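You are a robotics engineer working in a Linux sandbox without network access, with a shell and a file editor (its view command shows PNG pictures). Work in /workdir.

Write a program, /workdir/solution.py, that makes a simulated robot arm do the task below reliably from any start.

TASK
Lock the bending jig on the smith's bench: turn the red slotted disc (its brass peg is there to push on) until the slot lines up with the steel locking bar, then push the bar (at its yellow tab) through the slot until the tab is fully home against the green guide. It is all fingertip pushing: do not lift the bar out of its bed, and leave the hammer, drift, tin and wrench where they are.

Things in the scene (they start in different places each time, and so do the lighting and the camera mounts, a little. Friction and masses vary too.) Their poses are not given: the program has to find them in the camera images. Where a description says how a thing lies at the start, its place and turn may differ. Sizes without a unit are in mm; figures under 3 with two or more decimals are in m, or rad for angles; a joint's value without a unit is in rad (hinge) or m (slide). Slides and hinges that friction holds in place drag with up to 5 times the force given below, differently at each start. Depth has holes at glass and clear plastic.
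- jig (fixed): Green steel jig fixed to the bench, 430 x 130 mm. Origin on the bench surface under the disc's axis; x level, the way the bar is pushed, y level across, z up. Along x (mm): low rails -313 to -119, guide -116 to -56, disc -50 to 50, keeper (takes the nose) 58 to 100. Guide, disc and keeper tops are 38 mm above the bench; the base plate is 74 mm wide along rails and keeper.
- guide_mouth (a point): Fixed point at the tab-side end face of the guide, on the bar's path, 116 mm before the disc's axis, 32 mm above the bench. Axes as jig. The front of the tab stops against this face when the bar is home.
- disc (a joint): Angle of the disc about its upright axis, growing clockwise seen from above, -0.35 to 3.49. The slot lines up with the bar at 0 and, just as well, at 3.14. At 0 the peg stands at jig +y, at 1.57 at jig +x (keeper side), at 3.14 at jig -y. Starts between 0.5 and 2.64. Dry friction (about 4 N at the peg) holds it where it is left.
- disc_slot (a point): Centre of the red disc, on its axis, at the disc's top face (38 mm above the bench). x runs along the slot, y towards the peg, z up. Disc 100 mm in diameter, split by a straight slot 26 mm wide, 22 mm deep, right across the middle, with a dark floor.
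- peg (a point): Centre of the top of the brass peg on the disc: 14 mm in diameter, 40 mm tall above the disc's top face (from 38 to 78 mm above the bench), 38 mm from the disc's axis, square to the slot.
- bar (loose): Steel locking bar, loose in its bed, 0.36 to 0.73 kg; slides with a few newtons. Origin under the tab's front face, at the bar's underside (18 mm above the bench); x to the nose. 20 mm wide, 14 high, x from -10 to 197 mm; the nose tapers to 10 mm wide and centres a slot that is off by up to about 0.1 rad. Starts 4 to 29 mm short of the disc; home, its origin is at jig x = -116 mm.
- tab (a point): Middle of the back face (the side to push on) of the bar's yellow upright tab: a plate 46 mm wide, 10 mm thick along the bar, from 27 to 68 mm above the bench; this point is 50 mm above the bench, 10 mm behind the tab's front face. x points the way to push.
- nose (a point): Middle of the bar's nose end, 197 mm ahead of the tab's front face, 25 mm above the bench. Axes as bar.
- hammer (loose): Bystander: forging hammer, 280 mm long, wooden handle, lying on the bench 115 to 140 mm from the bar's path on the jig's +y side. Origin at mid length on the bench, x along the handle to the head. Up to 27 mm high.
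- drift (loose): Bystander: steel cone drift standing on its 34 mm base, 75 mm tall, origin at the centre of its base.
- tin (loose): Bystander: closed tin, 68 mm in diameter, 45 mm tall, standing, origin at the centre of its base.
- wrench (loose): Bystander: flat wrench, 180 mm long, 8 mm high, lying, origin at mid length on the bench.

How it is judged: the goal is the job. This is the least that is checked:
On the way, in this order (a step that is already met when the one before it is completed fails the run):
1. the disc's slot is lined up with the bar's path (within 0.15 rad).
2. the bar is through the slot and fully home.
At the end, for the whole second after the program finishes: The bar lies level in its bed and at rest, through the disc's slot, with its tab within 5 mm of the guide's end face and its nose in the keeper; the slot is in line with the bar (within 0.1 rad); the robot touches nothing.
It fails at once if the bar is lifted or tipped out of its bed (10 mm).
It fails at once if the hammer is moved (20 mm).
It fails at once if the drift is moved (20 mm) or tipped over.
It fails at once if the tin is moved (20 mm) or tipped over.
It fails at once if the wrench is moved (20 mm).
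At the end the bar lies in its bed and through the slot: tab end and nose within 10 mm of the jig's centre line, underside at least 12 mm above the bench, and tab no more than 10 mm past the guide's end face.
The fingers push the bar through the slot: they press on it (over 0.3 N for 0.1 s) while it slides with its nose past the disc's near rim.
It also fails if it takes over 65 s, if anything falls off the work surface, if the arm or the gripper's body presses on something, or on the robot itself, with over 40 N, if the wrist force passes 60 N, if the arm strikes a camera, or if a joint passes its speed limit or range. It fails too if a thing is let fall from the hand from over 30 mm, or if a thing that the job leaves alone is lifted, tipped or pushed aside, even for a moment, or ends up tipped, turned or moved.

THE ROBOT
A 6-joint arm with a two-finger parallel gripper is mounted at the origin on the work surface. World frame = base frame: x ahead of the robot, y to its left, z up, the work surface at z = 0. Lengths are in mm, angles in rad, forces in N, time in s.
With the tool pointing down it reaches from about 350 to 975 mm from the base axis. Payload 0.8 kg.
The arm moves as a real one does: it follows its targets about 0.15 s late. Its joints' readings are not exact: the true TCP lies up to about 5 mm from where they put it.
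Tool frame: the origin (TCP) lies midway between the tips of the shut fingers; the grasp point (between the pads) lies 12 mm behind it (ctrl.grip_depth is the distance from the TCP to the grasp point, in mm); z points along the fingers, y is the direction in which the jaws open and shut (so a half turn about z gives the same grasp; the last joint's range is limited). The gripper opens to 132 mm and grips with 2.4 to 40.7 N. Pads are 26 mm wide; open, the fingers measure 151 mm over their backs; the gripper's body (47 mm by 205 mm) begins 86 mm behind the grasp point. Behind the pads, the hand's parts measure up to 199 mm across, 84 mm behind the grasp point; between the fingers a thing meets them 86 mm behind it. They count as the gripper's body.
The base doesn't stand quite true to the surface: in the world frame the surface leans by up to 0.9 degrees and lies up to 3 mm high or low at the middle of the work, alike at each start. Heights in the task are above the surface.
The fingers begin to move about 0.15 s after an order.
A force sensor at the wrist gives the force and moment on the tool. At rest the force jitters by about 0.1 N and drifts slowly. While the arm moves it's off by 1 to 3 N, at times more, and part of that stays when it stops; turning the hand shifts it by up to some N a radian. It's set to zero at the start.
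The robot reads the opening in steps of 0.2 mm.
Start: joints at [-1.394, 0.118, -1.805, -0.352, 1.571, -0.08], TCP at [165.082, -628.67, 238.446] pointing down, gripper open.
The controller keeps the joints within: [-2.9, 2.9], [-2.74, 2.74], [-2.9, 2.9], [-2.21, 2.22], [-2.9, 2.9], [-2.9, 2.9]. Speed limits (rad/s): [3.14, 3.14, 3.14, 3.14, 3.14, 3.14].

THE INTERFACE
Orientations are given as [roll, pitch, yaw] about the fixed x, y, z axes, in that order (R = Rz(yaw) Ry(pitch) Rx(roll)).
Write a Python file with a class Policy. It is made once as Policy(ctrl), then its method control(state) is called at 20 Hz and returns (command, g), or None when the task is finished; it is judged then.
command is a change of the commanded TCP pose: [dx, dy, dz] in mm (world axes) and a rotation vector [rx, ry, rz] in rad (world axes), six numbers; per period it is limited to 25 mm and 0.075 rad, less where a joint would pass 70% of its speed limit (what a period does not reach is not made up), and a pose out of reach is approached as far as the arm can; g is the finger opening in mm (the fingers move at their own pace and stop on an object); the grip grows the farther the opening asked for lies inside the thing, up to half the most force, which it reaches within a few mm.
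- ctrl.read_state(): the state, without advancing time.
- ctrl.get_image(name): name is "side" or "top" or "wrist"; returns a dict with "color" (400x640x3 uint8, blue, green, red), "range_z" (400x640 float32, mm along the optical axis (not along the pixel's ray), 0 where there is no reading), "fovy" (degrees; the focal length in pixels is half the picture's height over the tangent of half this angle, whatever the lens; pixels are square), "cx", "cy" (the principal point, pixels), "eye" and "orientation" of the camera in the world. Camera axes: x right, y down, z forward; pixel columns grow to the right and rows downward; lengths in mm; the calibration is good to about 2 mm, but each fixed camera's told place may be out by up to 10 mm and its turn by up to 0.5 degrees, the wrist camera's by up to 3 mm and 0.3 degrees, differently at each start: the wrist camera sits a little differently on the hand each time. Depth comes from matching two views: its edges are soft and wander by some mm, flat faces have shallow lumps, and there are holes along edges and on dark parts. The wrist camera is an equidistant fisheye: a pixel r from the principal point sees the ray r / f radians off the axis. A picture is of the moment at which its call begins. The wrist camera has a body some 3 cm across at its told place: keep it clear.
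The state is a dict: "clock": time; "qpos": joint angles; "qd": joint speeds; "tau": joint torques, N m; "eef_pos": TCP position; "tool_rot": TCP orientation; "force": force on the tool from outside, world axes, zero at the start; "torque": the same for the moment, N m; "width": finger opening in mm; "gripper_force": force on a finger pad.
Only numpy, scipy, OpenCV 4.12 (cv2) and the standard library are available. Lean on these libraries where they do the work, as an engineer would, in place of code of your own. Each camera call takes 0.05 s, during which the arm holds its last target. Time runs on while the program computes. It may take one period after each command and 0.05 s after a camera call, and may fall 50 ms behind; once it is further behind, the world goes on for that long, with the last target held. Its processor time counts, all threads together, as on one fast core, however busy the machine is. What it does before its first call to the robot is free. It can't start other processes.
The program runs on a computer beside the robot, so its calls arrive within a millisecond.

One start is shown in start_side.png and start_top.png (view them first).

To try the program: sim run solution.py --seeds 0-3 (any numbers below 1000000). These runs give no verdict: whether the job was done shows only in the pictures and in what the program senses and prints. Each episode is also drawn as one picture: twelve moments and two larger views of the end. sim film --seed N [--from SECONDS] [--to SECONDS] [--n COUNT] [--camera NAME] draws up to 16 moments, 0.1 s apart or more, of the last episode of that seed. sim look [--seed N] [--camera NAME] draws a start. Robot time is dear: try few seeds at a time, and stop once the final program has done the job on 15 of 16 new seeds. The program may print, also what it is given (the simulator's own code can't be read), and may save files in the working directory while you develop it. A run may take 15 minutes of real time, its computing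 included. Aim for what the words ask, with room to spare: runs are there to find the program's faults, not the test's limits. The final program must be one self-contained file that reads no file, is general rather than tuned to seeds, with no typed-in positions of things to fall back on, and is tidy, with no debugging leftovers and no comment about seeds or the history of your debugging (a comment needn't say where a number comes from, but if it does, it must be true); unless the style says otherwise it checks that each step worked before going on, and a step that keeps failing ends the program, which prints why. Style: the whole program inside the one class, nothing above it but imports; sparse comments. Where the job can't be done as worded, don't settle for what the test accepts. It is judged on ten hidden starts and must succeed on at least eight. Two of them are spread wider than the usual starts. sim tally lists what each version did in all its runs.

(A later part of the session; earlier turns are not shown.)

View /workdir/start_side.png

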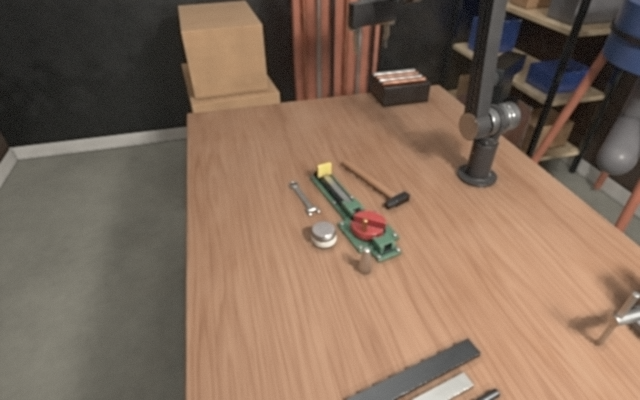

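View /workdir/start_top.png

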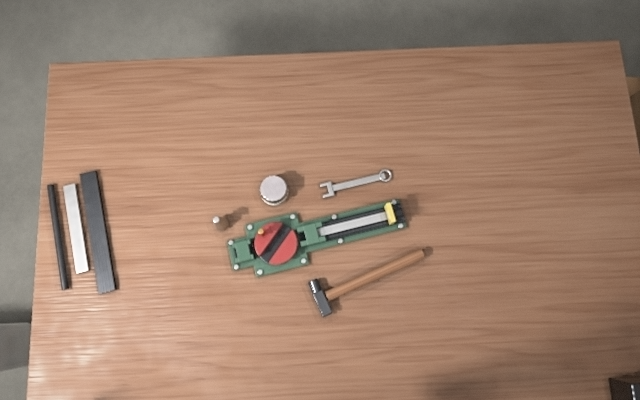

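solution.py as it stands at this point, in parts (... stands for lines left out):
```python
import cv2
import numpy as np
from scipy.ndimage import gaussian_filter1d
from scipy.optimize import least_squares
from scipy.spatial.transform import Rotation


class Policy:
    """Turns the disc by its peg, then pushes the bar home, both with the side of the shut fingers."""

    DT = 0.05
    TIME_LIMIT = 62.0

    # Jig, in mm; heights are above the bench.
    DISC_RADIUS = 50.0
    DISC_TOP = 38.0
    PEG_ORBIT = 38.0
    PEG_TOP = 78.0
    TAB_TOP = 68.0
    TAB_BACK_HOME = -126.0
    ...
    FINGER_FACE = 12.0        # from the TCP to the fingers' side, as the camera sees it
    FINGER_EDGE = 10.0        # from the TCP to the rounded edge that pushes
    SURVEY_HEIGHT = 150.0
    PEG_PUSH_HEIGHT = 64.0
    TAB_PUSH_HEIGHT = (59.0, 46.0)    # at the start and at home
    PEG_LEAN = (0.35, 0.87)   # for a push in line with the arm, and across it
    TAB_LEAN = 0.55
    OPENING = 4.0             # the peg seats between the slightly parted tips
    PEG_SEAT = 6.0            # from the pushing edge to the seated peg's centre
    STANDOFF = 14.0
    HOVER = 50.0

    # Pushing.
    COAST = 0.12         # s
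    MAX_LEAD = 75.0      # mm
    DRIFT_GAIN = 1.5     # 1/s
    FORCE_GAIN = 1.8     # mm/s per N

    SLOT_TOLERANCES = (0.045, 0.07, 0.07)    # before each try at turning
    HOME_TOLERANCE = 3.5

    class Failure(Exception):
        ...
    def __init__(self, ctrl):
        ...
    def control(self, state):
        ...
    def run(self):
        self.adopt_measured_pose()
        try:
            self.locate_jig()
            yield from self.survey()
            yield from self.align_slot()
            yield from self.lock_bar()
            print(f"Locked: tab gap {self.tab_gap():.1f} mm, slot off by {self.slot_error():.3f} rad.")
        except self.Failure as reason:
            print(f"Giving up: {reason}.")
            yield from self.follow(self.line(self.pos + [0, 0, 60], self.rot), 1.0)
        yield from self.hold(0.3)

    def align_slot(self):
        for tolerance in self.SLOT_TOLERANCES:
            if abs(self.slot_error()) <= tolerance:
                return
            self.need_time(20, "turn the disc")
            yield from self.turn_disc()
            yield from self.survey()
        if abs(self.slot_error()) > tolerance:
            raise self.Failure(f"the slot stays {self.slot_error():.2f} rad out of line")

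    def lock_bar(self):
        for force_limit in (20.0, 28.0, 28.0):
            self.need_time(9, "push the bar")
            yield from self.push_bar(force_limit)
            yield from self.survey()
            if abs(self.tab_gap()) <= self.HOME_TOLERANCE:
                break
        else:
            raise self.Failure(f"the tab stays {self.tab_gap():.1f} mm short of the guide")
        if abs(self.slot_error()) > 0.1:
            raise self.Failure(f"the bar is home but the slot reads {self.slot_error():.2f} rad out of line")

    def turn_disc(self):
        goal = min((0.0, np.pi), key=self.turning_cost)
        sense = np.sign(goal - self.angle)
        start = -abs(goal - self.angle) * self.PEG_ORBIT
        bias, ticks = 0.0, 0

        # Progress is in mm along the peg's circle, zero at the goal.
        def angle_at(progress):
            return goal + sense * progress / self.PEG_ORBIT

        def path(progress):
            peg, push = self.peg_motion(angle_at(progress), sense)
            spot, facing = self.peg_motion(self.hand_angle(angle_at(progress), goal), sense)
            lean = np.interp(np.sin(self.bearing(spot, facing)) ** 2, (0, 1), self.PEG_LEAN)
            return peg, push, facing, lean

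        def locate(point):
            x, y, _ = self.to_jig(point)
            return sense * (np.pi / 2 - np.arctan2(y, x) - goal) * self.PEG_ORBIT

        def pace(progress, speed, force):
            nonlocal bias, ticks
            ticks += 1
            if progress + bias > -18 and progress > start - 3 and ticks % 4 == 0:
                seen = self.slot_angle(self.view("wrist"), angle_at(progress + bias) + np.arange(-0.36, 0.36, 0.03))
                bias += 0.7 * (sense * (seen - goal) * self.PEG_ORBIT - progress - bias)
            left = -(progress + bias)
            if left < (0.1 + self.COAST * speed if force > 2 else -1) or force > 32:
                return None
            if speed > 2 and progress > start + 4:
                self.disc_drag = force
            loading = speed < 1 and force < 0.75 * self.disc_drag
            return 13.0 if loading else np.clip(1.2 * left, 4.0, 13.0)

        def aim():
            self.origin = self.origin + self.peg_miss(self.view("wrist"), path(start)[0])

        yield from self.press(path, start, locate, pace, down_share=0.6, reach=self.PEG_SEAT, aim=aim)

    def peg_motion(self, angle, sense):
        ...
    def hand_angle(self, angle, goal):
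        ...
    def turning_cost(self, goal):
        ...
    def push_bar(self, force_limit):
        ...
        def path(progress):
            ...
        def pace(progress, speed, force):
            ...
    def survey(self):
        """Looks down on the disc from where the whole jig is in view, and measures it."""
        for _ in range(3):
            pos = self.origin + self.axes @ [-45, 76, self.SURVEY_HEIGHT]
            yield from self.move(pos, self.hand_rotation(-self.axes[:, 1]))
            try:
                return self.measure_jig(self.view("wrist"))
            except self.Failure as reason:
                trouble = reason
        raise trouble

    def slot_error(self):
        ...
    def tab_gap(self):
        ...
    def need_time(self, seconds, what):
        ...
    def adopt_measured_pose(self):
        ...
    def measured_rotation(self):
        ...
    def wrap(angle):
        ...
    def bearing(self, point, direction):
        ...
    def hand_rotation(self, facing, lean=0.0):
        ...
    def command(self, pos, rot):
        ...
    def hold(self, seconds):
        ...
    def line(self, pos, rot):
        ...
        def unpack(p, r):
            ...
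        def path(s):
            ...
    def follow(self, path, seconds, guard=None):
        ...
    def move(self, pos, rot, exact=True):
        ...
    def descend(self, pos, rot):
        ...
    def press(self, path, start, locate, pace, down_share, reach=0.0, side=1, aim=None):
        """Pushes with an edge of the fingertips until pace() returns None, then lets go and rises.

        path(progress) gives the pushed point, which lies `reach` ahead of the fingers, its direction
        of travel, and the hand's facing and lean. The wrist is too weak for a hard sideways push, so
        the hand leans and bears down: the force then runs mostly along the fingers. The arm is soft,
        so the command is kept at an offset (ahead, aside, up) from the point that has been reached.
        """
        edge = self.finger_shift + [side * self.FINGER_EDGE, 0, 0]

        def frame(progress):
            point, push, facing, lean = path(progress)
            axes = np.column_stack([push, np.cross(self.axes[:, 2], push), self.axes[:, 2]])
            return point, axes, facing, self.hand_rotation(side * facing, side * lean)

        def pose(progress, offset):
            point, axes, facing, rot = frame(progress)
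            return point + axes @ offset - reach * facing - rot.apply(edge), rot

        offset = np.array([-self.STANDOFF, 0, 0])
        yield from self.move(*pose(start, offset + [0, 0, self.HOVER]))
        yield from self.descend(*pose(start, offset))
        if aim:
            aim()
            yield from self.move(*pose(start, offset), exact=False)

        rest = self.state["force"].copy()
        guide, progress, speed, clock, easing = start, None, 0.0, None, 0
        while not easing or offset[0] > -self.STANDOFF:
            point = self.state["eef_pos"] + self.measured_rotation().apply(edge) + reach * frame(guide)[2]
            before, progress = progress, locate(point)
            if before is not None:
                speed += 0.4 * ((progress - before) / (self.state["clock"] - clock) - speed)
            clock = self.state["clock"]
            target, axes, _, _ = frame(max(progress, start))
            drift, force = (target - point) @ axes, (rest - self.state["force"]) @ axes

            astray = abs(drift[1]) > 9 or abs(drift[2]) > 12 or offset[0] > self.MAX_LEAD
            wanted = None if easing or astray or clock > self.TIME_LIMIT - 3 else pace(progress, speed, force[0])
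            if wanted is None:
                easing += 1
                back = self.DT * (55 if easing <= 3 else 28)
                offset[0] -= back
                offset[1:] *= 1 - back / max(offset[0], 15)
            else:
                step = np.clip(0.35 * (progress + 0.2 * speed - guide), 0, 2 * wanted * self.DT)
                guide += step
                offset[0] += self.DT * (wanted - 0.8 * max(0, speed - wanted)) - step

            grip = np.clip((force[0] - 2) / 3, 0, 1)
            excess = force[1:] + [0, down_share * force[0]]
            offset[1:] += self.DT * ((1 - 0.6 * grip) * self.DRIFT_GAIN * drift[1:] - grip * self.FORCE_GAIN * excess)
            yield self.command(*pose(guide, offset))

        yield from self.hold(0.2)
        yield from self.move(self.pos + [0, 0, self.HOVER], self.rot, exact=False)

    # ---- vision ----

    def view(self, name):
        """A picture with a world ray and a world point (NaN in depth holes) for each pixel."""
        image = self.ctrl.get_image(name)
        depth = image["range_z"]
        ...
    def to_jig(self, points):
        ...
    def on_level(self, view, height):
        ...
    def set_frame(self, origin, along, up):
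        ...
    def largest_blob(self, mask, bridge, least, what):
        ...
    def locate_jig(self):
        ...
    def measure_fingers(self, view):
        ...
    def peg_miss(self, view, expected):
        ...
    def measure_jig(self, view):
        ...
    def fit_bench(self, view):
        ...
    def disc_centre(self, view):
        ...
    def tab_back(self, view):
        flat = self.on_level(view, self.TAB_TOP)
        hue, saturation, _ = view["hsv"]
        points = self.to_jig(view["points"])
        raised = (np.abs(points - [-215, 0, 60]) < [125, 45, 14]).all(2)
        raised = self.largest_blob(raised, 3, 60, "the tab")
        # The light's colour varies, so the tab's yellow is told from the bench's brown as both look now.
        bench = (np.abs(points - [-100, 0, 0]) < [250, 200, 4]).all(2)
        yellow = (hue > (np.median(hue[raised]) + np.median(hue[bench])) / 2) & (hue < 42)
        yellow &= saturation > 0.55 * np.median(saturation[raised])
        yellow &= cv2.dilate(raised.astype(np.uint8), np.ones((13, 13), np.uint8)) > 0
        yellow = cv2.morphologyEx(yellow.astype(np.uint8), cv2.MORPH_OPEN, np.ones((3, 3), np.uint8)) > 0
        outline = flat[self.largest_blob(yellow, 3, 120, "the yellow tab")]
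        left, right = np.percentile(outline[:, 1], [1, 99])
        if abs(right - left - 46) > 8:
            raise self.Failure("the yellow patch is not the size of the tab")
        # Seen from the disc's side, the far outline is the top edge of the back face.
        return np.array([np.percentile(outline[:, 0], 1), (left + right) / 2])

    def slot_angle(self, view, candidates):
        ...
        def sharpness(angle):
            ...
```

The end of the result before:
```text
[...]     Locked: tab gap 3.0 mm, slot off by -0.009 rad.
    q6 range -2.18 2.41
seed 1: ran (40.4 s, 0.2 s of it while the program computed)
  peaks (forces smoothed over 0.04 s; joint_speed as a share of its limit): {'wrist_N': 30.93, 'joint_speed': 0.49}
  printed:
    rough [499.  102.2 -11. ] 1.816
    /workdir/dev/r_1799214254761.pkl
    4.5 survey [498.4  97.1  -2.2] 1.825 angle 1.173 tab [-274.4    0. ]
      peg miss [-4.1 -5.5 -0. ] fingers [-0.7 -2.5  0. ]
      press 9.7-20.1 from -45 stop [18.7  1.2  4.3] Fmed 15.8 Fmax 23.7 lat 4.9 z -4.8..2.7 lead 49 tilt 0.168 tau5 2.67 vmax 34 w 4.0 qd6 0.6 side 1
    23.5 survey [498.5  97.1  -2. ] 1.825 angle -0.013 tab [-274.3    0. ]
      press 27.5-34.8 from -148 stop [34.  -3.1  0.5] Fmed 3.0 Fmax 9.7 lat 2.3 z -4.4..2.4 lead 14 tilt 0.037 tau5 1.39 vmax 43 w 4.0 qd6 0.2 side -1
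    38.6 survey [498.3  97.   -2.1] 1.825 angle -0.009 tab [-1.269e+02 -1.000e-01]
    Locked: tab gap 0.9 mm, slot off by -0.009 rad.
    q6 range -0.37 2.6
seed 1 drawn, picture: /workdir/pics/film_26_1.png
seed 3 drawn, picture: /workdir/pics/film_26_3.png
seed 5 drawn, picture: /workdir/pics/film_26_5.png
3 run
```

```bash
cd /workdir; python3 - <<'E'
import pickle,numpy as np,cv2
np.set_printoptions(precision=2,suppress=True,linewidth=190,threshold=100000)
print('t prog speed F want lat z lead latcmd zcmd Flat Fz rot_t rot_n rot_z lean tau4 tau5')
rows=[];r2=[]
for n in ('765','761','740'):
    d=pickle.load(open('dev/r_1799214254%s.pkl'%n,'rb'))
    if n!='740': print(np.array(d['pr'][0])[::5,:18]);print(np.array(d['ev']).round(3).tolist())
    c=lambda im:cv2.resize(im[2]['color'][140:280,290:450],None,fx=3,fy=3,interpolation=cv2.INTER_CUBIC)
    e=lambda im:cv2.resize(im[2]['color'][100:170,370:450],None,fx=6,fy=6,interpolation=cv2.INTER_CUBIC)
    rows.append(np.hstack([c(d['imgs'][i]) for i in (2,3,-4)]+[e(d['imgs'][-2])]))
print(np.array(d['pr'][1])[::6,:18])
cv2.imwrite('dev/b.png',np.vstack(rows))
E
```

View /workdir/dev/b.png

```text
t prog speed F want lat z lead latcmd zcmd Flat Fz rot_t rot_n rot_z lean tau4 tau5
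[[  9.15 -38.21   0.     0.     0.    -0.18  -0.91 -14.     0.     0.08   0.     0.    -0.    -0.    -0.     0.8   -1.3   -0.4 ]
 [  9.4  -38.21  -0.54  -0.12  13.    -0.19  -1.07 -10.75   0.07   0.48  -0.25   0.14  -0.    -0.     0.     0.8   -1.8   -0.41]
 [  9.65 -36.56   3.2   -0.3   13.    -0.92  -2.21  -7.5    0.09   0.92  -0.38  -0.2   -0.    -0.     0.     0.8   -2.07  -0.57]
 [  9.9  -33.15  11.96  -0.09  13.     0.39   0.41  -4.45   0.25   1.42   0.     0.32  -0.    -0.     0.     0.8   -1.99  -0.54]
 [ 10.15 -29.5   14.35   0.04  13.     0.75   1.23  -1.47   0.03   1.08  -0.17  -0.15  -0.    -0.    -0.     0.8   -1.99  -0.54]
 [ 10.4  -26.3   12.98   0.06  13.     0.54   0.93   1.66  -0.19   0.63  -0.25  -0.23  -0.    -0.    -0.     0.8   -2.01  -0.52]
 [ 10.65 -24.11   9.07   0.58  13.     0.26   0.82   2.72  -0.32   0.33  -0.19  -0.5    0.     0.     0.     0.8   -1.82  -0.58]
 [ 10.9  -23.51   2.3    3.55  13.    -0.09   0.93   5.37  -0.27  -0.07   1.    -0.58  -0.     0.01   0.01   0.8   -1.13  -0.69]
 [ 11.15 -23.21   1.27   7.17  13.     0.05   0.81   8.32   0.2   -1.76   0.85   0.56   0.     0.01   0.     0.8   -0.5   -0.91]
 [ 11.4  -23.18   0.43   8.66  13.     0.29   0.53  11.53   0.19  -3.38  -0.87   2.6    0.     0.02   0.     0.8   -0.4   -1.  ]
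 [ 11.65 -23.07   0.08   9.38  13.     0.31   0.24  14.69  -0.6   -4.33  -1.85   3.47   0.01   0.03   0.     0.8   -0.4   -1.13]
 [ 11.9  -22.91   0.65  11.96  13.     0.23   0.28  17.77  -1.32  -5.63  -0.59   3.53   0.01   0.04   0.01   0.8    0.1   -1.19]
 [ 12.15 -22.84   0.42  14.09  13.     0.3    0.22  20.95  -1.7   -7.45  -0.97   5.     0.01   0.04   0.01   0.8    0.38  -1.27]
 [ 12.4  -22.73   0.34  16.15  13.     0.31   0.12  24.08  -2.31  -9.09  -1.08   6.31   0.02   0.05   0.01   0.8    0.66  -1.36]
 [ 12.65 -22.72   0.25  16.78  13.     0.39   0.06  27.33  -2.96 -10.68  -2.01   6.85   0.02   0.06   0.01   0.8    0.64  -1.46]
 [ 12.9  -22.55   0.32  18.48  13.     0.38   0.05  30.39  -4.18 -12.21  -2.06   7.35   0.02   0.06   0.01   0.8    0.84  -1.59]
 [ 13.15 -20.64   7.27  18.74  13.     0.06  -0.17  31.77  -5.09 -13.48  -3.38  10.36   0.03   0.06   0.01   0.8    0.73  -1.58]
 [ 13.4  -18.79   7.16  19.2   13.    -0.31  -0.27  33.16  -7.02 -13.49  -3.98  12.11   0.03   0.07   0.01   0.8    0.69  -1.68]
 [ 13.7  -15.39  10.86  19.73  13.    -1.05  -0.46  33.08  -8.3  -13.28  -4.4   13.74   0.04   0.06   0.     0.8    0.47  -1.78]
 [ 14.   -11.63  11.77  21.52  13.    -1.3   -0.89  32.4  -10.92 -12.15  -5.9   15.79   0.04   0.08  -0.05   0.83   0.21  -2.02]
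 [ 14.35  -0.55  35.32  16.59   6.6   -4.1   -2.69  18.34 -16.1  -10.42   5.81   7.79   0.04   0.04   0.     0.83   0.36  -1.7 ]
 [ 14.65  -0.7    3.96  15.83   4.    -4.22  -3.62  19.22 -11.62 -11.26   5.21   6.38   0.04   0.04   0.01   0.83   0.58  -1.72]
 [ 14.95  -0.43   0.69  16.93   4.    -3.31  -5.31  20.6   -8.49 -11.6    0.64   9.96   0.04   0.04   0.     0.83  -0.4   -1.69]
 [ 15.25  -0.36  -0.4   18.4    4.01  -3.22  -5.48  21.87  -7.19 -10.55  -0.83  11.08   0.03   0.04   0.     0.83  -0.4   -1.78]
 [ 15.6   -0.31   0.06  19.05   4.03  -3.2   -5.55  22.88  -6.93  -9.48  -1.42  12.55   0.03   0.04   0.     0.83  -0.3   -1.87]
 [ 15.9   -0.27   0.26  19.6    4.    -3.16  -5.57  23.85  -7.09  -8.07  -1.95  13.41   0.03   0.04   0.     0.83   0.04  -1.93]
 [ 16.2    0.31   2.07  19.69   4.    -3.34  -5.56  24.23  -7.5   -6.54  -1.48  13.45   0.03   0.04   0.     0.83   0.16  -1.95]
 [ 16.5    0.89   1.23  18.61   4.    -2.83  -6.14  24.71  -6.87  -5.93   0.74   9.72   0.03   0.05  -0.     0.83   0.27  -2.04]
 [ 16.85   1.28   1.1   19.24   4.    -2.95  -6.19  25.28  -6.28  -5.72   0.82   9.9    0.03   0.05  -0.     0.83  -0.2   -2.11]
 [ 17.15   1.9    2.09  19.23   4.    -3.14  -6.13  25.67  -5.34  -5.66   1.31   9.56   0.03   0.05  -0.     0.83  -0.51  -2.19]
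 [ 17.45   2.28   1.35  19.58   4.    -3.11  -6.16  26.3   -4.5   -5.63  -0.14  10.19   0.02   0.06  -0.     0.83  -0.86  -2.28]
 [ 17.75   2.9    1.94  19.63   0.    -3.22  -6.23  23.71  -3.84  -4.75  -0.73  10.79   0.02   0.06  -0.01   0.83  -0.89  -2.32]
 [ 18.     2.61   1.94  15.17   0.    -3.52  -5.52  14.32  -1.62  -2.94   2.74   3.87   0.02   0.05  -0.01   0.83  -0.05  -1.89]
 [ 18.25   2.63   1.94  10.17   0.    -3.48  -5.33   7.29   0.58  -3.2    3.77   0.34   0.     0.04  -0.01   0.83  -0.17  -1.49]
 [ 18.5    2.12   1.94   5.56   0.    -3.4   -5.06   0.77   1.89  -3.22   2.88  -1.18  -0.     0.03  -0.01   0.83  -0.42  -1.07]
 [ 18.75   1.5    1.94   1.77   0.    -3.05  -4.24  -5.65   2.21  -1.89   0.3   -2.01  -0.01   0.01  -0.01   0.83  -0.86  -1.03]
 [ 19.    -1.24   1.94   0.07   0.     1.68   0.37  -9.93   0.28  -0.69   0.04   0.17   0.    -0.01  -0.     0.83  -0.85  -0.28]]
[[13.5, 0.46, 0.565], [13.75, 0.468, 0.495], [14.0, 0.399, 0.408], [14.25, 0.157, 0.139], [14.5, 0.103, 0.085], [14.75, 0.09, 0.087], [15.0, 0.08, 0.089], [15.25, 0.087, 0.087], [15.5, 0.086, 0.089], [15.75, 0.087, 0.087], [16.0, 0.085, 0.085], [16.25, 0.07, 0.07], [16.5, 0.057, 0.06], [16.75, 0.054, 0.063], [17.0, 0.048, 0.045], [17.25, 0.032, 0.026], [17.5, 0.02, 0.02]]
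[[  9.69 -53.     0.     0.     0.    -4.91  -3.74 -14.    -0.     0.02   0.     0.    -0.    -0.01   0.     0.57  -0.89  -0.37]
 [  9.94 -55.99 -12.35  -0.26  13.    -0.35  -1.49 -10.75   1.03   0.96  -0.06  -0.06  -0.    -0.     0.     0.57  -0.78  -0.31]
 [ 10.19 -56.08   1.76   0.13  13.     1.55   0.08  -7.5    0.82   1.46  -0.4    0.37  -0.    -0.     0.     0.57  -1.4   -0.36]
 [ 10.44 -52.42  19.06  -0.25  13.     1.14   1.61  -4.49   0.08   0.77   0.01   0.57  -0.    -0.     0.     0.57  -2.04  -0.31]
 [ 10.69 -49.04  14.33  -0.27  13.     0.22   0.7   -2.22  -0.2    0.3    0.18   0.14  -0.     0.     0.     0.57  -2.02  -0.35]
 [ 10.94 -45.9   12.79   0.14  13.    -0.     0.24   1.01  -0.24   0.12  -0.19   0.53  -0.    -0.     0.     0.57  -1.97  -0.32]
 [ 11.19 -43.35  11.93   0.7   13.    -0.05   0.25   3.04  -0.15   0.05  -0.09  -0.02  -0.     0.     0.     0.57  -1.77  -0.36]
 [ 11.44 -42.78   3.15   4.45  13.    -0.41   0.75   5.71   0.04  -0.49   2.2   -3.02  -0.     0.01   0.01   0.57  -0.57  -0.37]
 [ 11.69 -42.71   0.33   4.9   13.    -0.46   0.65   8.86   1.1   -3.01   1.85  -1.48   0.01   0.01   0.01   0.57  -0.41  -0.29]
 [ 11.94 -42.7    0.07   5.33  13.    -0.28   0.36  12.09   1.77  -4.37   0.54   1.59   0.01   0.02   0.01   0.57  -0.32  -0.4 ]
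 [ 12.19 -42.57   0.33   7.87  13.    -0.3    0.44  15.21   2.14  -5.61   0.56   1.17   0.01   0.03   0.01   0.57   0.15  -0.57]
 [ 12.44 -42.47   0.25   9.85  13.    -0.27   0.37  18.36   2.49  -7.43   0.64   2.05   0.     0.04   0.01   0.57   0.54  -0.68]
 [ 12.69 -42.44   0.1   11.61  13.    -0.23   0.33  21.58   2.65  -9.18  -0.13   3.45   0.     0.05   0.01   0.57   0.88  -0.74]
 [ 12.94 -42.39   0.46  13.72  13.    -0.22   0.3   24.78   2.67 -10.98   0.04   3.94   0.01   0.06   0.01   0.57   1.28  -0.85]
 [ 13.19 -42.43  -0.17  13.68  13.    -0.19   0.29  28.07   2.68 -13.02  -0.56   3.9    0.     0.06   0.01   0.57   1.26  -0.96]
 [ 13.44 -42.4    0.13  14.77  13.    -0.17   0.25  31.29   2.38 -14.88  -0.74   5.04   0.     0.07   0.01   0.57   1.55  -1.06]
 [ 13.69 -42.35  -0.08  16.87  13.    -0.15   0.24  34.5    2.05 -16.77  -0.62   5.65   0.01   0.08   0.01   0.57   1.9   -1.1 ]
 [ 13.94 -42.31   0.04  18.25  13.    -0.14   0.18  37.72   1.74 -18.84  -1.11   6.8    0.01   0.09   0.01   0.57   2.2   -1.2 ]
 [ 14.19 -41.66   2.57  18.96  13.    -0.22   0.12  40.34   0.78 -20.49  -1.02   9.19   0.01   0.09   0.01   0.57   2.39  -1.21]
 [ 14.44 -40.35   4.88  19.05  13.    -0.47  -0.01  42.28   0.38 -21.28  -1.78  10.19   0.01   0.1    0.01   0.57   2.43  -1.32]
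 [ 14.69 -38.69   6.31  19.29  13.    -0.78  -0.15  43.87  -0.36 -21.57  -1.54  11.46   0.01   0.1    0.01   0.57   2.41  -1.51]
 [ 14.94 -36.86   7.19  19.49  13.    -1.15  -0.26  45.3   -0.72 -21.41  -1.93  12.36   0.01   0.1    0.01   0.57   2.42  -1.72]
 [ 15.19 -34.9    7.95  19.79  13.    -1.53  -0.34  46.59  -1.32 -20.92  -1.88  12.92   0.01   0.11   0.01   0.57   2.37  -1.98]
 [ 15.44 -32.82   8.24  20.13  13.    -1.79  -0.46  47.77  -1.86 -20.35  -1.93  14.35   0.01   0.12  -0.     0.58   2.32  -2.25]
 [ 15.69 -30.73   8.37  20.98  13.    -1.76  -0.67  48.94  -3.1  -19.02  -4.16  15.89   0.01   0.14  -0.04   0.61   3.83  -2.67]
 [ 15.94 -26.35  17.16  21.25  13.    -1.95  -0.8   47.56  -4.81 -17.54  -2.17  15.89   0.02   0.16  -0.09   0.67   3.51  -2.66]
 [ 16.19 -20.76  21.88  21.81  13.    -1.76  -1.51  43.8   -5.2  -15.96  -5.41  17.69   0.03   0.16  -0.09   0.74   1.15  -2.66]
 [ 16.44 -13.84  26.91  23.26  13.    -1.06  -2.94  37.87  -8.37 -13.53  -6.57  17.74   0.04   0.13  -0.1    0.82   0.36  -2.64]
 [ 16.79  -4.55  27.8   22.17   9.32  -1.74  -4.35  26.45 -13.19 -11.15  -3.7   16.43   0.05   0.06  -0.01   0.84  -0.15  -1.98]
 [ 17.09  -3.72   4.94  21.15   6.92  -1.83  -4.74  27.29 -11.38  -9.91  -0.81  13.21   0.04   0.06  -0.     0.84   0.02  -2.06]
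 [ 17.39  -3.19   2.2   21.09   6.22  -1.92  -4.82  28.54 -11.14  -9.05  -0.66  13.38   0.04   0.06   0.     0.84   0.01  -2.02]
 [ 17.69  -2.78   1.44  21.64   5.6   -2.    -4.81  29.6  -11.09  -8.04  -0.24  13.41   0.04   0.06   0.01   0.84   0.01  -2.  ]
 [ 18.04  -1.6    3.2   21.6    4.63  -2.26  -4.75  29.57 -10.98  -7.27   0.01  13.27   0.04   0.06   0.01   0.84  -0.07  -2.12]
 [ 18.34  -0.29   4.48  21.67   4.    -2.44  -4.79  29.31 -10.49  -6.28  -0.02  14.09   0.04   0.06   0.01   0.84  -0.2   -2.11]
 [ 18.64   1.03   4.51  21.65   4.    -2.67  -4.81  28.95 -10.07  -5.06  -0.03  14.55   0.04   0.06   0.01   0.84  -0.13  -2.11]
 [ 18.94   1.56   4.25  17.99   0.    -2.93  -4.44  18.9   -6.08  -2.34   1.89   8.98   0.03   0.06  -0.     0.84   0.24  -1.77]
 [ 19.19   1.22   4.25  10.39   0.    -3.22  -3.71  12.27  -1.7   -2.97   5.27   0.73   0.01   0.05   0.     0.84   0.26  -1.39]
 [ 19.44   0.87   4.25   6.49   0.    -2.84  -3.82   5.6    0.79  -2.91   2.32   1.28   0.     0.03   0.     0.84  -0.38  -0.87]
 [ 19.69   0.28   4.25   2.19   0.    -2.58  -3.49  -0.84   1.43  -1.55   0.86  -0.07  -0.01   0.01   0.     0.84  -0.73  -0.9 ]
 [ 19.94  -0.98   4.25   0.51   0.     1.14  -0.12  -6.6    0.83  -0.2    0.52   0.24  -0.    -0.01   0.     0.84  -0.82  -0.26]]
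[[16.442, 0.364, 0.427], [16.692, 0.196, 0.208], [16.942, 0.155, 0.155], [17.192, 0.147, 0.144], [17.442, 0.132, 0.129], [17.692, 0.121, 0.118], [17.942, 0.099, 0.102], [18.192, 0.074, 0.074], [18.442, 0.045, 0.045], [18.692, 0.015, 0.009]]
[[  26.06 -167.68    0.      0.      0.     -0.52    0.52  -14.      0.     -0.07    0.      0.     -0.     -0.     -0.      0.55   -2.28    0.46]
 [  26.36 -164.88    9.74   -0.08   30.      1.07   -2.12   -5.      0.09   -0.04    0.01   -0.47    0.     -0.     -0.      0.55   -2.31    0.47]
 [  26.66 -153.76   34.96   -0.31   30.      0.16   -1.95    3.27   -0.33    1.36   -0.38    0.01    0.     -0.     -0.      0.55   -2.3     0.46]
 [  26.96 -148.42   13.82    1.84   30.      0.01    0.88    7.41   -0.14    1.17   -0.43   -0.15    0.01    0.01   -0.      0.55   -2.02    0.76]
 [  27.26 -137.58   37.49    2.04   30.     -0.4     1.76    4.78   -0.2     0.67    0.13   -0.05    0.      0.     -0.      0.55   -2.1     0.78]
 [  27.56 -128.95   29.55    2.3    30.     -1.59    2.32    4.93    0.22   -0.22   -0.07    1.91   -0.     -0.     -0.      0.55   -1.87    0.67]
 [  27.86 -119.64   30.86    2.51   30.     -0.67    1.08    4.58    0.83   -0.96   -0.32    1.61   -0.     -0.     -0.      0.55   -1.74    0.6 ]
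 [  28.16 -110.88   27.99    2.56   30.      0.11   -0.07    4.48    0.86   -1.04    0.02    2.08   -0.     -0.     -0.      0.55   -1.72    0.61]
 [  28.46 -101.8    30.07    2.59   30.      0.33   -0.24    4.38    0.73   -0.88   -0.27    2.13    0.     -0.     -0.      0.55   -1.76    0.61]
 [  28.76  -92.8    30.06    2.64   30.      0.27   -0.14    4.37    0.62   -0.7     0.73    2.17    0.     -0.     -0.      0.55   -1.76    0.63]
 [  29.06  -83.83   30.14    2.74   30.      0.17    0.03    4.39    0.55   -0.58   -0.33    1.74    0.     -0.     -0.      0.55   -1.8     0.63]
 [  29.36  -74.84   30.04    2.81   30.      0.1     0.08    4.4     0.48   -0.52    0.56    2.29    0.     -0.     -0.      0.55   -1.8     0.64]
 [  29.66  -65.81   30.      2.52   30.      0.08    0.13    4.37    0.46   -0.46    0.11    1.86    0.     -0.     -0.      0.55   -1.81    0.62]
 [  29.96  -56.84   30.02    2.33   30.      0.04    0.19    4.38    0.46   -0.42   -0.58    2.18    0.     -0.     -0.      0.55   -1.83    0.64]
 [  30.26  -47.84   30.04    2.39   30.      0.03    0.2     4.37    0.42   -0.41   -0.3     2.72    0.     -0.     -0.      0.55   -1.83    0.63]
 [  30.56  -38.85   30.03    2.2    30.      0.      0.22    4.38    0.41   -0.42   -0.4     2.64    0.     -0.     -0.      0.55   -1.84    0.63]
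 [  30.86  -29.88   30.16    2.52   30.     -0.02    0.23    4.4     0.4    -0.44   -0.13    2.72    0.     -0.     -0.      0.55   -1.85    0.63]
 [  31.16  -20.9    30.      2.57   30.     -0.04    0.23    4.41    0.4    -0.39   -0.13    2.65    0.     -0.     -0.      0.55   -1.88    0.64]
 [  31.46  -11.93   29.87    2.52   18.      0.01    0.27    2.27    0.38   -0.38   -0.3     2.08    0.     -0.     -0.      0.55   -1.91    0.63]
 [  31.76   -8.17   10.9     3.     18.     -0.09    0.11    2.93    0.34   -0.32   -0.26    2.05    0.     -0.     -0.      0.55   -1.92    0.69]
 [  32.06   -2.6    17.36    2.62   18.     -0.13    0.18    2.76    0.36   -0.24    0.06    2.37    0.     -0.     -0.      0.55   -1.9     0.65]
 [  32.36    1.1    10.71    3.68   18.     -0.2    -0.04    4.41    0.37   -0.1    -0.18    2.62    0.      0.     -0.      0.55   -1.75    0.82]
 [  32.66    1.27    0.97    7.03   18.     -0.22   -0.12    9.64    0.45    0.25    0.57    4.03   -0.      0.02    0.      0.55   -1.48    1.22]
 [  32.96    1.33    0.35    8.67    0.     -0.21   -0.15    7.67    0.54    0.24    0.55    4.03   -0.      0.03   -0.      0.55   -1.13    1.36]
 [  33.26    1.19    0.35    5.68    0.      0.49    0.31   -1.93   -0.38   -0.51   -3.11    1.47    0.      0.01   -0.01    0.55   -0.16    1.09]
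 [  33.56    0.78    0.35    1.76    0.      1.41    0.65   -9.92   -1.23   -0.83   -0.61    0.96    0.     -0.01   -0.      0.55   -0.79    0.6 ]]
```

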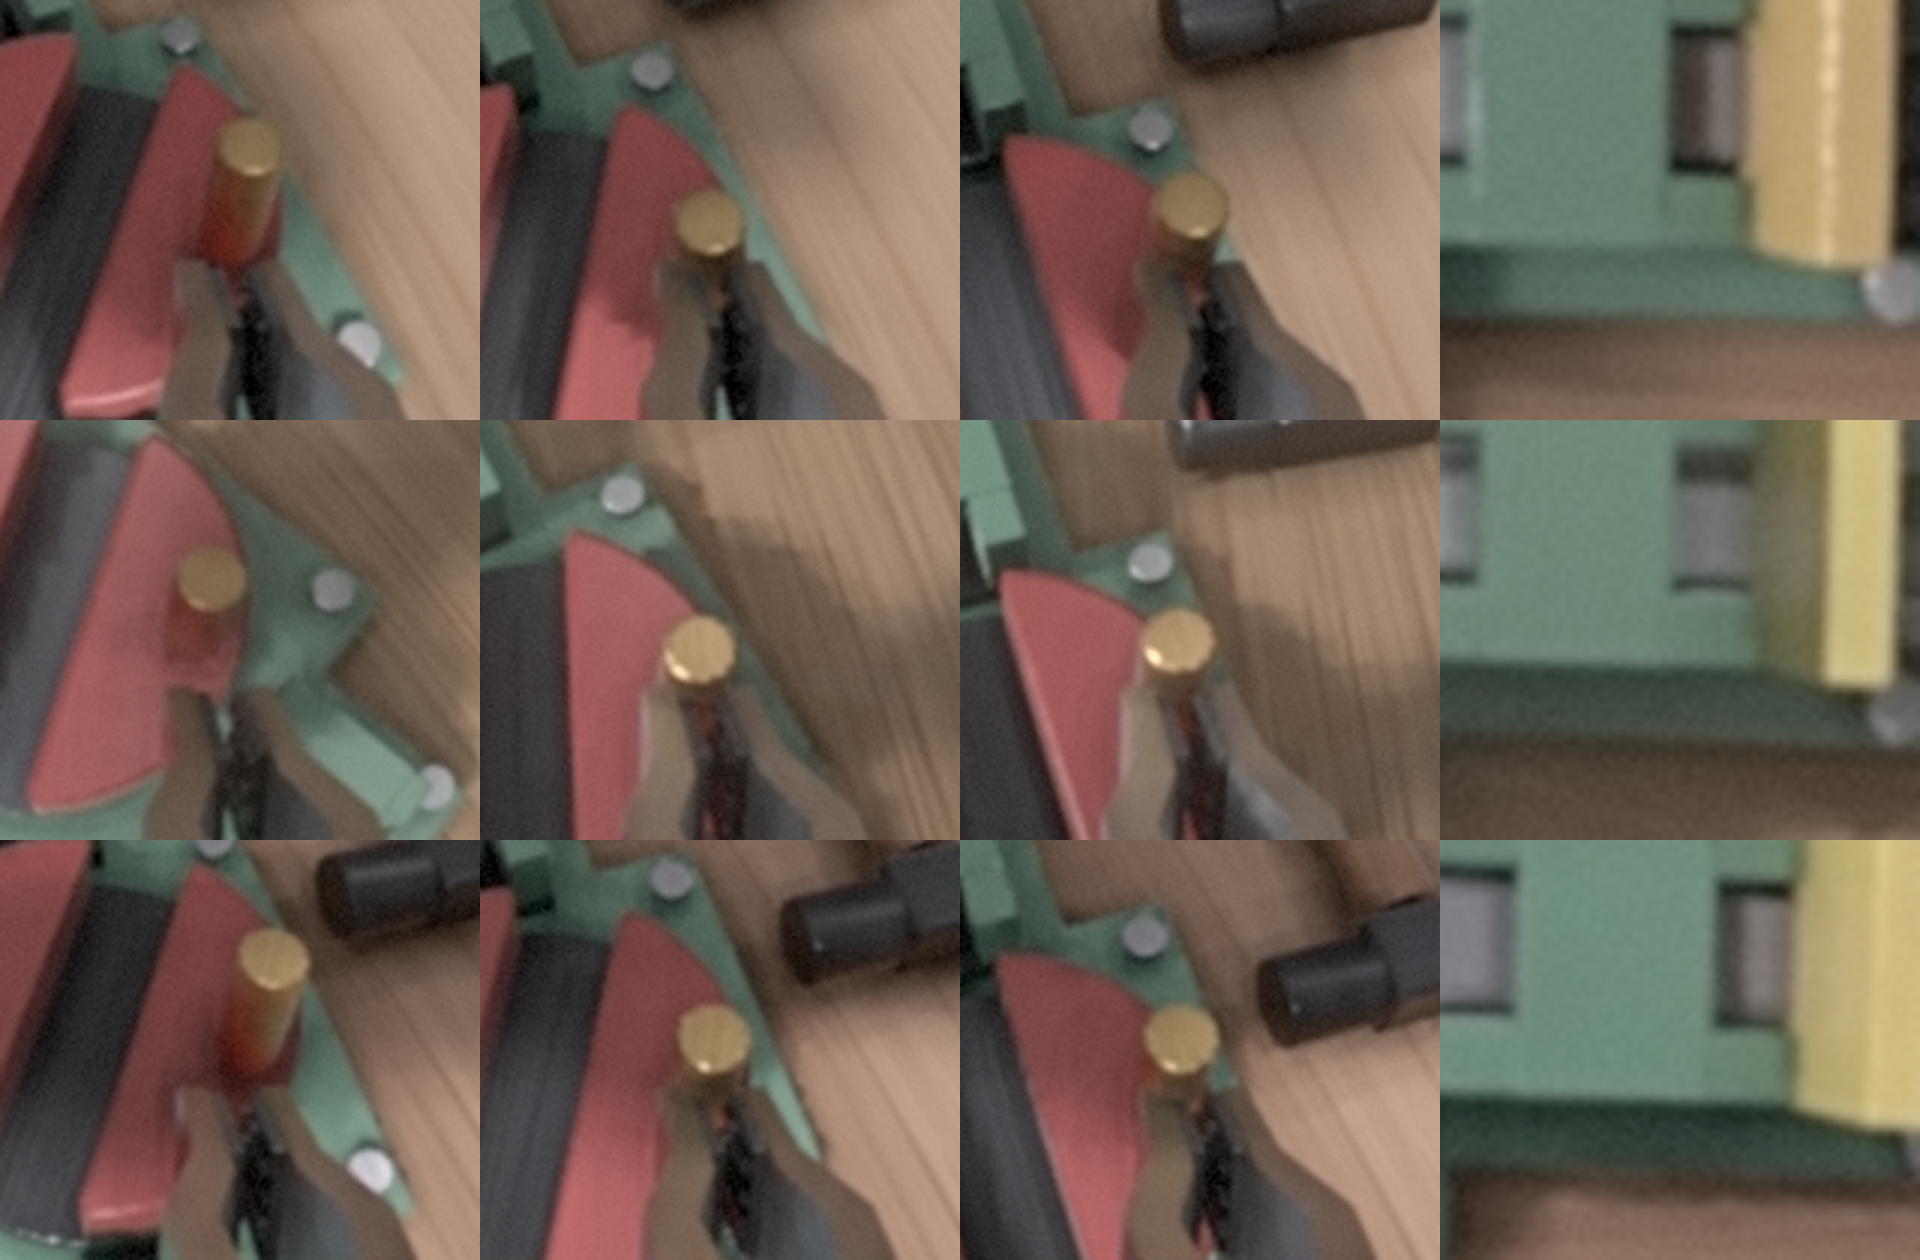

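```bash
cd /workdir; cat > dev/edit.py <<'E'
s=open('solution.py').read()
def between(a,b,new):
    global s
    i=s.index(a);j=s.index(b,i) if b else len(s);s=s[:i]+new+s[j:]
def rep(a,b):
    global s
    assert s.count(a)==1,a
    s=s.replace(a,b)
rep('''        hue, saturation, _ = view["hsv"]
''','''        hue, saturation, value = view["hsv"]
        chroma = saturation * value.astype(float)
''')
rep("yellow &= saturation > 0.55 * np.median(saturation[raised])","yellow &= chroma > 0.5 * np.median(chroma[raised])")
rep("return 13.0 if loading else np.clip(1.2 * left, 4.0, 13.0)","return 14.0 if loading else np.clip(0.8 * left, 4.0, 12.0)")
rep("(wanted - 0.8 * max(0, speed - wanted))","(wanted - self.BRAKE_GAIN * max(0, speed - wanted))")
rep("    DRIFT_GAIN","    BRAKE_GAIN = 1.3\n    DRIFT_GAIN")
rep("STANDOFF = 14.0","STANDOFF = 16.0")
rep("TIME_LIMIT = 62.0","TIME_LIMIT = 62.5")
between("            astray =","            if wanted is None:",'''            wanted = None
            if not easing:
                try:
                    self.need_time(3, "finish the push")
                    if abs(drift[1]) > 9 or not -9 < drift[2] < 16:
                        raise self.Failure("the fingers slipped")
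                    if offset[0] > self.MAX_LEAD or force[0] > self.MAX_PUSH:
                        raise self.Failure("the part will not move")
                    wanted = pace(progress, speed, force[0])
                except self.Failure as reason:
                    trouble = reason
''')
rep("        guide, progress, speed, clock, easing = start, None, 0.0, None, 0\n","        guide, speed, easing = start, 0.0, 0\n        progress = clock = trouble = None\n")
rep('''        yield from self.hold(0.2)
        yield from self.move(self.pos + [0, 0, self.HOVER], self.rot, exact=False)
''','''        yield from self.hold(0.2)
        if trouble:
            raise trouble
''')
rep("then lets go and rises.","then lets go.")
rep(" else -1) or force > 32:"," else -1):")
rep("    MAX_LEAD =","    MAX_PUSH = 32.0      # N\n    MAX_LEAD =")
rep('''            yield from self.turn_disc()
            yield from self.survey()
''','''            yield from self.attempt(self.turn_disc())
''')
rep('''            yield from self.push_bar(force_limit)
            yield from self.survey()
''','''            yield from self.attempt(self.push_bar(force_limit))
''')
rep('''    def turn_disc''','''    def attempt(self, push):
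        """Runs a push, rises clear and looks at what came of it."""
        try:
            yield from push
        except self.Failure as reason:
            print(f"Push broken off: {reason}.")
        yield from self.move(self.pos + [0, 0, self.HOVER], self.rot, exact=False)
        yield from self.survey()

    def turn_disc''')
rep('''            yield from self.follow(self.line(self.pos + [0, 0, 60], self.rot), 1.0)
''','')
rep('''        for _ in range(3):
            pos = self.origin''','''        for _ in range(3):
            self.need_time(3, "look at the jig")
            pos = self.origin''')
rep("both with the side of the shut fingers","both with the tips of the nearly shut fingers")
open('solution.py','w').write(s)
E
python3 dev/edit.py; cat > dev/t2.py <<'E'
import sys,pickle,glob,numpy as np
sys.path.insert(0,'.')
from solution import Policy
class C:
    def get_image(s,n): return s.im
c=C();p=Policy(c)
for f in sorted(glob.glob('dev/r_*')):
  d=pickle.load(open(f,'rb'))
  if 'imgs' not in d or len(d.get('pr',[]))<2: continue
  out=[]
  for i in (1,-2):
    c.im=d['imgs'][i][2];p.origin,p.axes=d['o'],d['a'];out.append(p.tab_back(p.view('wrist')).round(1))
  print(out)
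E
python3 dev/t2.py
cat solution.py dev/tail.py > dev/dbg.py
cat dev/dbg.py - > dev/dbg2.py <<'E'
    def slot_angle(s,v,c):
        a=_Base.slot_angle(s,v,c)
        if len(c)<60 and len(s.pr)==1: a+=0.12
        return a
E
sim run dev/dbg2.py --seeds 2,3,6 | tee dev/out
```

```text
[array([-2.672e+02, -2.000e-01]), array([-125.5,    0.6])]
[array([-274.3,   -0.3]), array([-1.255e+02,  1.000e-01])]
[array([-2.759e+02, -1.000e-01]), array([-125.1,    0.7])]
[array([-2.792e+02, -2.000e-01]), array([-126.5,    1.3])]
[array([-270.1,    0.3]), array([-125.3,    0.4])]
[array([-2.792e+02, -2.000e-01]), array([-126.5,    0.4])]
[array([-274.3,   -0.3]), array([-125.3,   -0.6])]
[array([-2.773e+02,  1.000e-01]), array([-1.26e+02,  1.00e-01])]
seed 2: stopped at 53.95 s: the program stopped with an error, or used up its computing time (53.95 s, 0.25 s of it while the program computed)
  peaks (forces smoothed over 0.04 s; joint_speed as a share of its limit): {'wrist_N': 17.41, 'joint_speed': 0.49}
  printed:
    Traceback (most recent call last):
      File "/workdir/dev/dbg2.py", line 536, in control
        pickle.dump(dict(log=L,imgs=s.imgs,ev=s.ev,pr=getattr(s,'pr',[]),o=s.origin,a=s.axes),open(name,'wb'))
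        ~~~~~~~~~~~^^^^^^^^^^^^^^^^^^^^^^^^^^^^^^^^^^^^^^^^^^^^^^^^^^^^^^^^^^^^^^^^^^^^^^^^^^^^^^^^^^^^^^^^^^^
    OSError: [Errno 27] File too large
    rough [590.4  14.7  -4.4] 1.333
    /workdir/dev/r_1799214376776.pkl
    4.5 survey [580.2  16.9  -3.5] 1.339 angle 1.788 tab [-267.1   -0. ]
      peg miss [ 1.5  0.1 -0. ] fingers [-2.1 -0.1  0. ]
      press 8.1-19.9 from -51 stop [18.5 -3.   2.2] Fmed 13.8 Fmax 15.3 lat 4.7 z -5.4..0.7 lead 28 tilt 0.052 tau5 1.83 vmax 19 w 4.0 qd6 1.0 side 1
    22.9 survey [580.1  17.   -3.6] 1.339 angle 3.039 tab [-267.5    0. ]
      peg miss [ 2.8 -2.2 -0. ] fingers [-1.9  0.1  0. ]
      press 27.3-36.2 from -4 stop [35.   3.   2.8] Fmed 2.5 Fmax 14.4 lat 3.9 z -4.5..2.3 lead 20 tilt 0.034 tau5 1.51 vmax 15 w 4.0 qd6 0.1 side 1
    39.3 survey [580.1  17.   -3.6] 1.338 angle 3.148 tab [-267.7    0. ]
      press 43.3-50.4 from -142 stop [49.6 -1.8  0.3] Fmed 3.1 Fmax 9.6 lat 5.8 z -4.2..2.3 lead 12 tilt 0.023 tau5 1.15 vmax 41 w 4.0 qd6 0.3 side 1
    53.5 survey [580.1  17.   -3.6] 1.338 angle 3.151 tab [-125.    -0.9]
    Locked: tab gap -1.0 mm, slot off by 0.009 rad.
    q6 range -2.16 2.16
seed 3: stopped at 56.78 s: the program stopped with an error, or used up its computing time (56.78 s, 0.18 s of it while the program computed)
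  peaks (forces smoothed over 0.04 s; joint_speed as a share of its limit): {'wrist_N': 28.12, 'joint_speed': 0.48}
  printed:
    Traceback (most recent call last):
      File "/workdir/dev/dbg2.py", line 536, in control
        pickle.dump(dict(log=L,imgs=s.imgs,ev=s.ev,pr=getattr(s,'pr',[]),o=s.origin,a=s.axes),open(name,'wb'))
        ~~~~~~~~~~~^^^^^^^^^^^^^^^^^^^^^^^^^^^^^^^^^^^^^^^^^^^^^^^^^^^^^^^^^^^^^^^^^^^^^^^^^^^^^^^^^^^^^^^^^^^
    OSError: [Errno 27] File too large
    rough [591.6 -17.1   4.4] 1.607
    /workdir/dev/r_1799214376721.pkl
    4.3 survey [588.4  -6.7  -3.4] 1.614 angle 0.696 tab [-277.    0.]
      peg miss [ 0.6 -1.4  0. ] fingers [-0.1 -0.4  0. ]
      press 9.1-20.2 from -26 stop [18.8  6.4  2.6] Fmed 16.2 Fmax 22.1 lat 4.5 z -6.2..1.8 lead 33 tilt 0.084 tau5 2.53 vmax 35 w 4.0 qd6 0.5 side 1
    23.6 survey [588.4  -6.3  -3.5] 1.614 angle -0.118 tab [-278.    0.]
      peg miss [-3.4 -0.6  0. ] fingers [-0.1 -0.4  0. ]
      press 28.2-37.6 from -4 stop [36.3  3.6  4.1] Fmed 6.8 Fmax 19.3 lat 3.1 z -3.1..1.8 lead 25 tilt 0.049 tau5 1.92 vmax 20 w 4.0 qd6 0.3 side 1
    40.8 survey [588.5  -6.2  -3.6] 1.614 angle 0.012 tab [-277.6    0. ]
      press 44.7-52.4 from -152 stop [51.6 -2.   0.3] Fmed 2.6 Fmax 9.3 lat 2.7 z -5.2..2.4 lead 14 tilt 0.031 tau5 1.35 vmax 41 w 4.0 qd6 0.1 side -1
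    56.3 survey [588.3  -6.4  -3.5] 1.614 angle 0.006 tab [-126.    -0.2]
    Locked: tab gap -0.0 mm, slot off by 0.006 rad.
    q6 range -2.33 2.32
seed 6: stopped at 50.85 s: the program stopped with an error, or used up its computing time (50.85 s, 0.3 s of it while the program computed)
  peaks (forces smoothed over 0.04 s; joint_speed as a share of its limit): {'wrist_N': 9.91, 'joint_speed': 0.46}
  printed:
    Traceback (most recent call last):
      File "/workdir/dev/dbg2.py", line 536, in control
        pickle.dump(dict(log=L,imgs=s.imgs,ev=s.ev,pr=getattr(s,'pr',[]),o=s.origin,a=s.axes),open(name,'wb'))
        ~~~~~~~~~~~^^^^^^^^^^^^^^^^^^^^^^^^^^^^^^^^^^^^^^^^^^^^^^^^^^^^^^^^^^^^^^^^^^^^^^^^^^^^^^^^^^^^^^^^^^^
    OSError: [Errno 27] File too large
    rough [645.6  27.3  -4.1] 1.47
    /workdir/dev/r_1799214376802.pkl
    4.5 survey [ 6.441e+02  2.930e+01 -4.000e-01] 1.498 angle 2.610 tab [-269.9   -0. ]
      peg miss [ 3.   0.8 -0. ] fingers [ 0.1 -0.   0. ]
      press 9.6-16.8 from -20 stop [16.  -0.6  3.1] Fmed 6.2 Fmax 8.8 lat 6.1 z -8.3..1.2 lead 12 tilt 0.018 tau5 1.29 vmax 19 w 4.0 qd6 0.3 side 1
    19.8 survey [ 6.442e+02  2.940e+01 -4.000e-01] 1.498 angle 3.033 tab [-270.2   -0. ]
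      peg miss [ 3.1 -0.2  0. ] fingers [ 0.3 -0.1  0. ]
      press 24.3-32.0 from -4 stop [31.2  5.   3. ] Fmed 0.1 Fmax 7.9 lat 2.3 z -2.9..1.2 lead 9 tilt 0.011 tau5 1.09 vmax 19 w 4.0 qd6 0.1 side 1
    35.1 survey [ 6.444e+02  2.960e+01 -5.000e-01] 1.498 angle 3.157 tab [-270.4   -0. ]
      press 39.1-46.5 from -144 stop [45.6 -1.   0.3] Fmed 2.1 Fmax 8.7 lat 2.0 z -4.2..2.7 lead 14 tilt 0.030 tau5 1.39 vmax 38 w 4.0 qd6 0.1 side 1
    50.4 survey [ 6.442e+02  2.960e+01 -4.000e-01] 1.498 angle 3.148 tab [-125.6    0.6]
    Locked: tab gap -0.4 mm, slot off by 0.006 rad.
    q6 range -2.2 1.99
seed 2 drawn, picture: /workdir/pics/film_29_2.png
seed 3 drawn, picture: /workdir/pics/film_29_3.png
seed 6 drawn, picture: /workdir/pics/film_29_6.png
3 run
```

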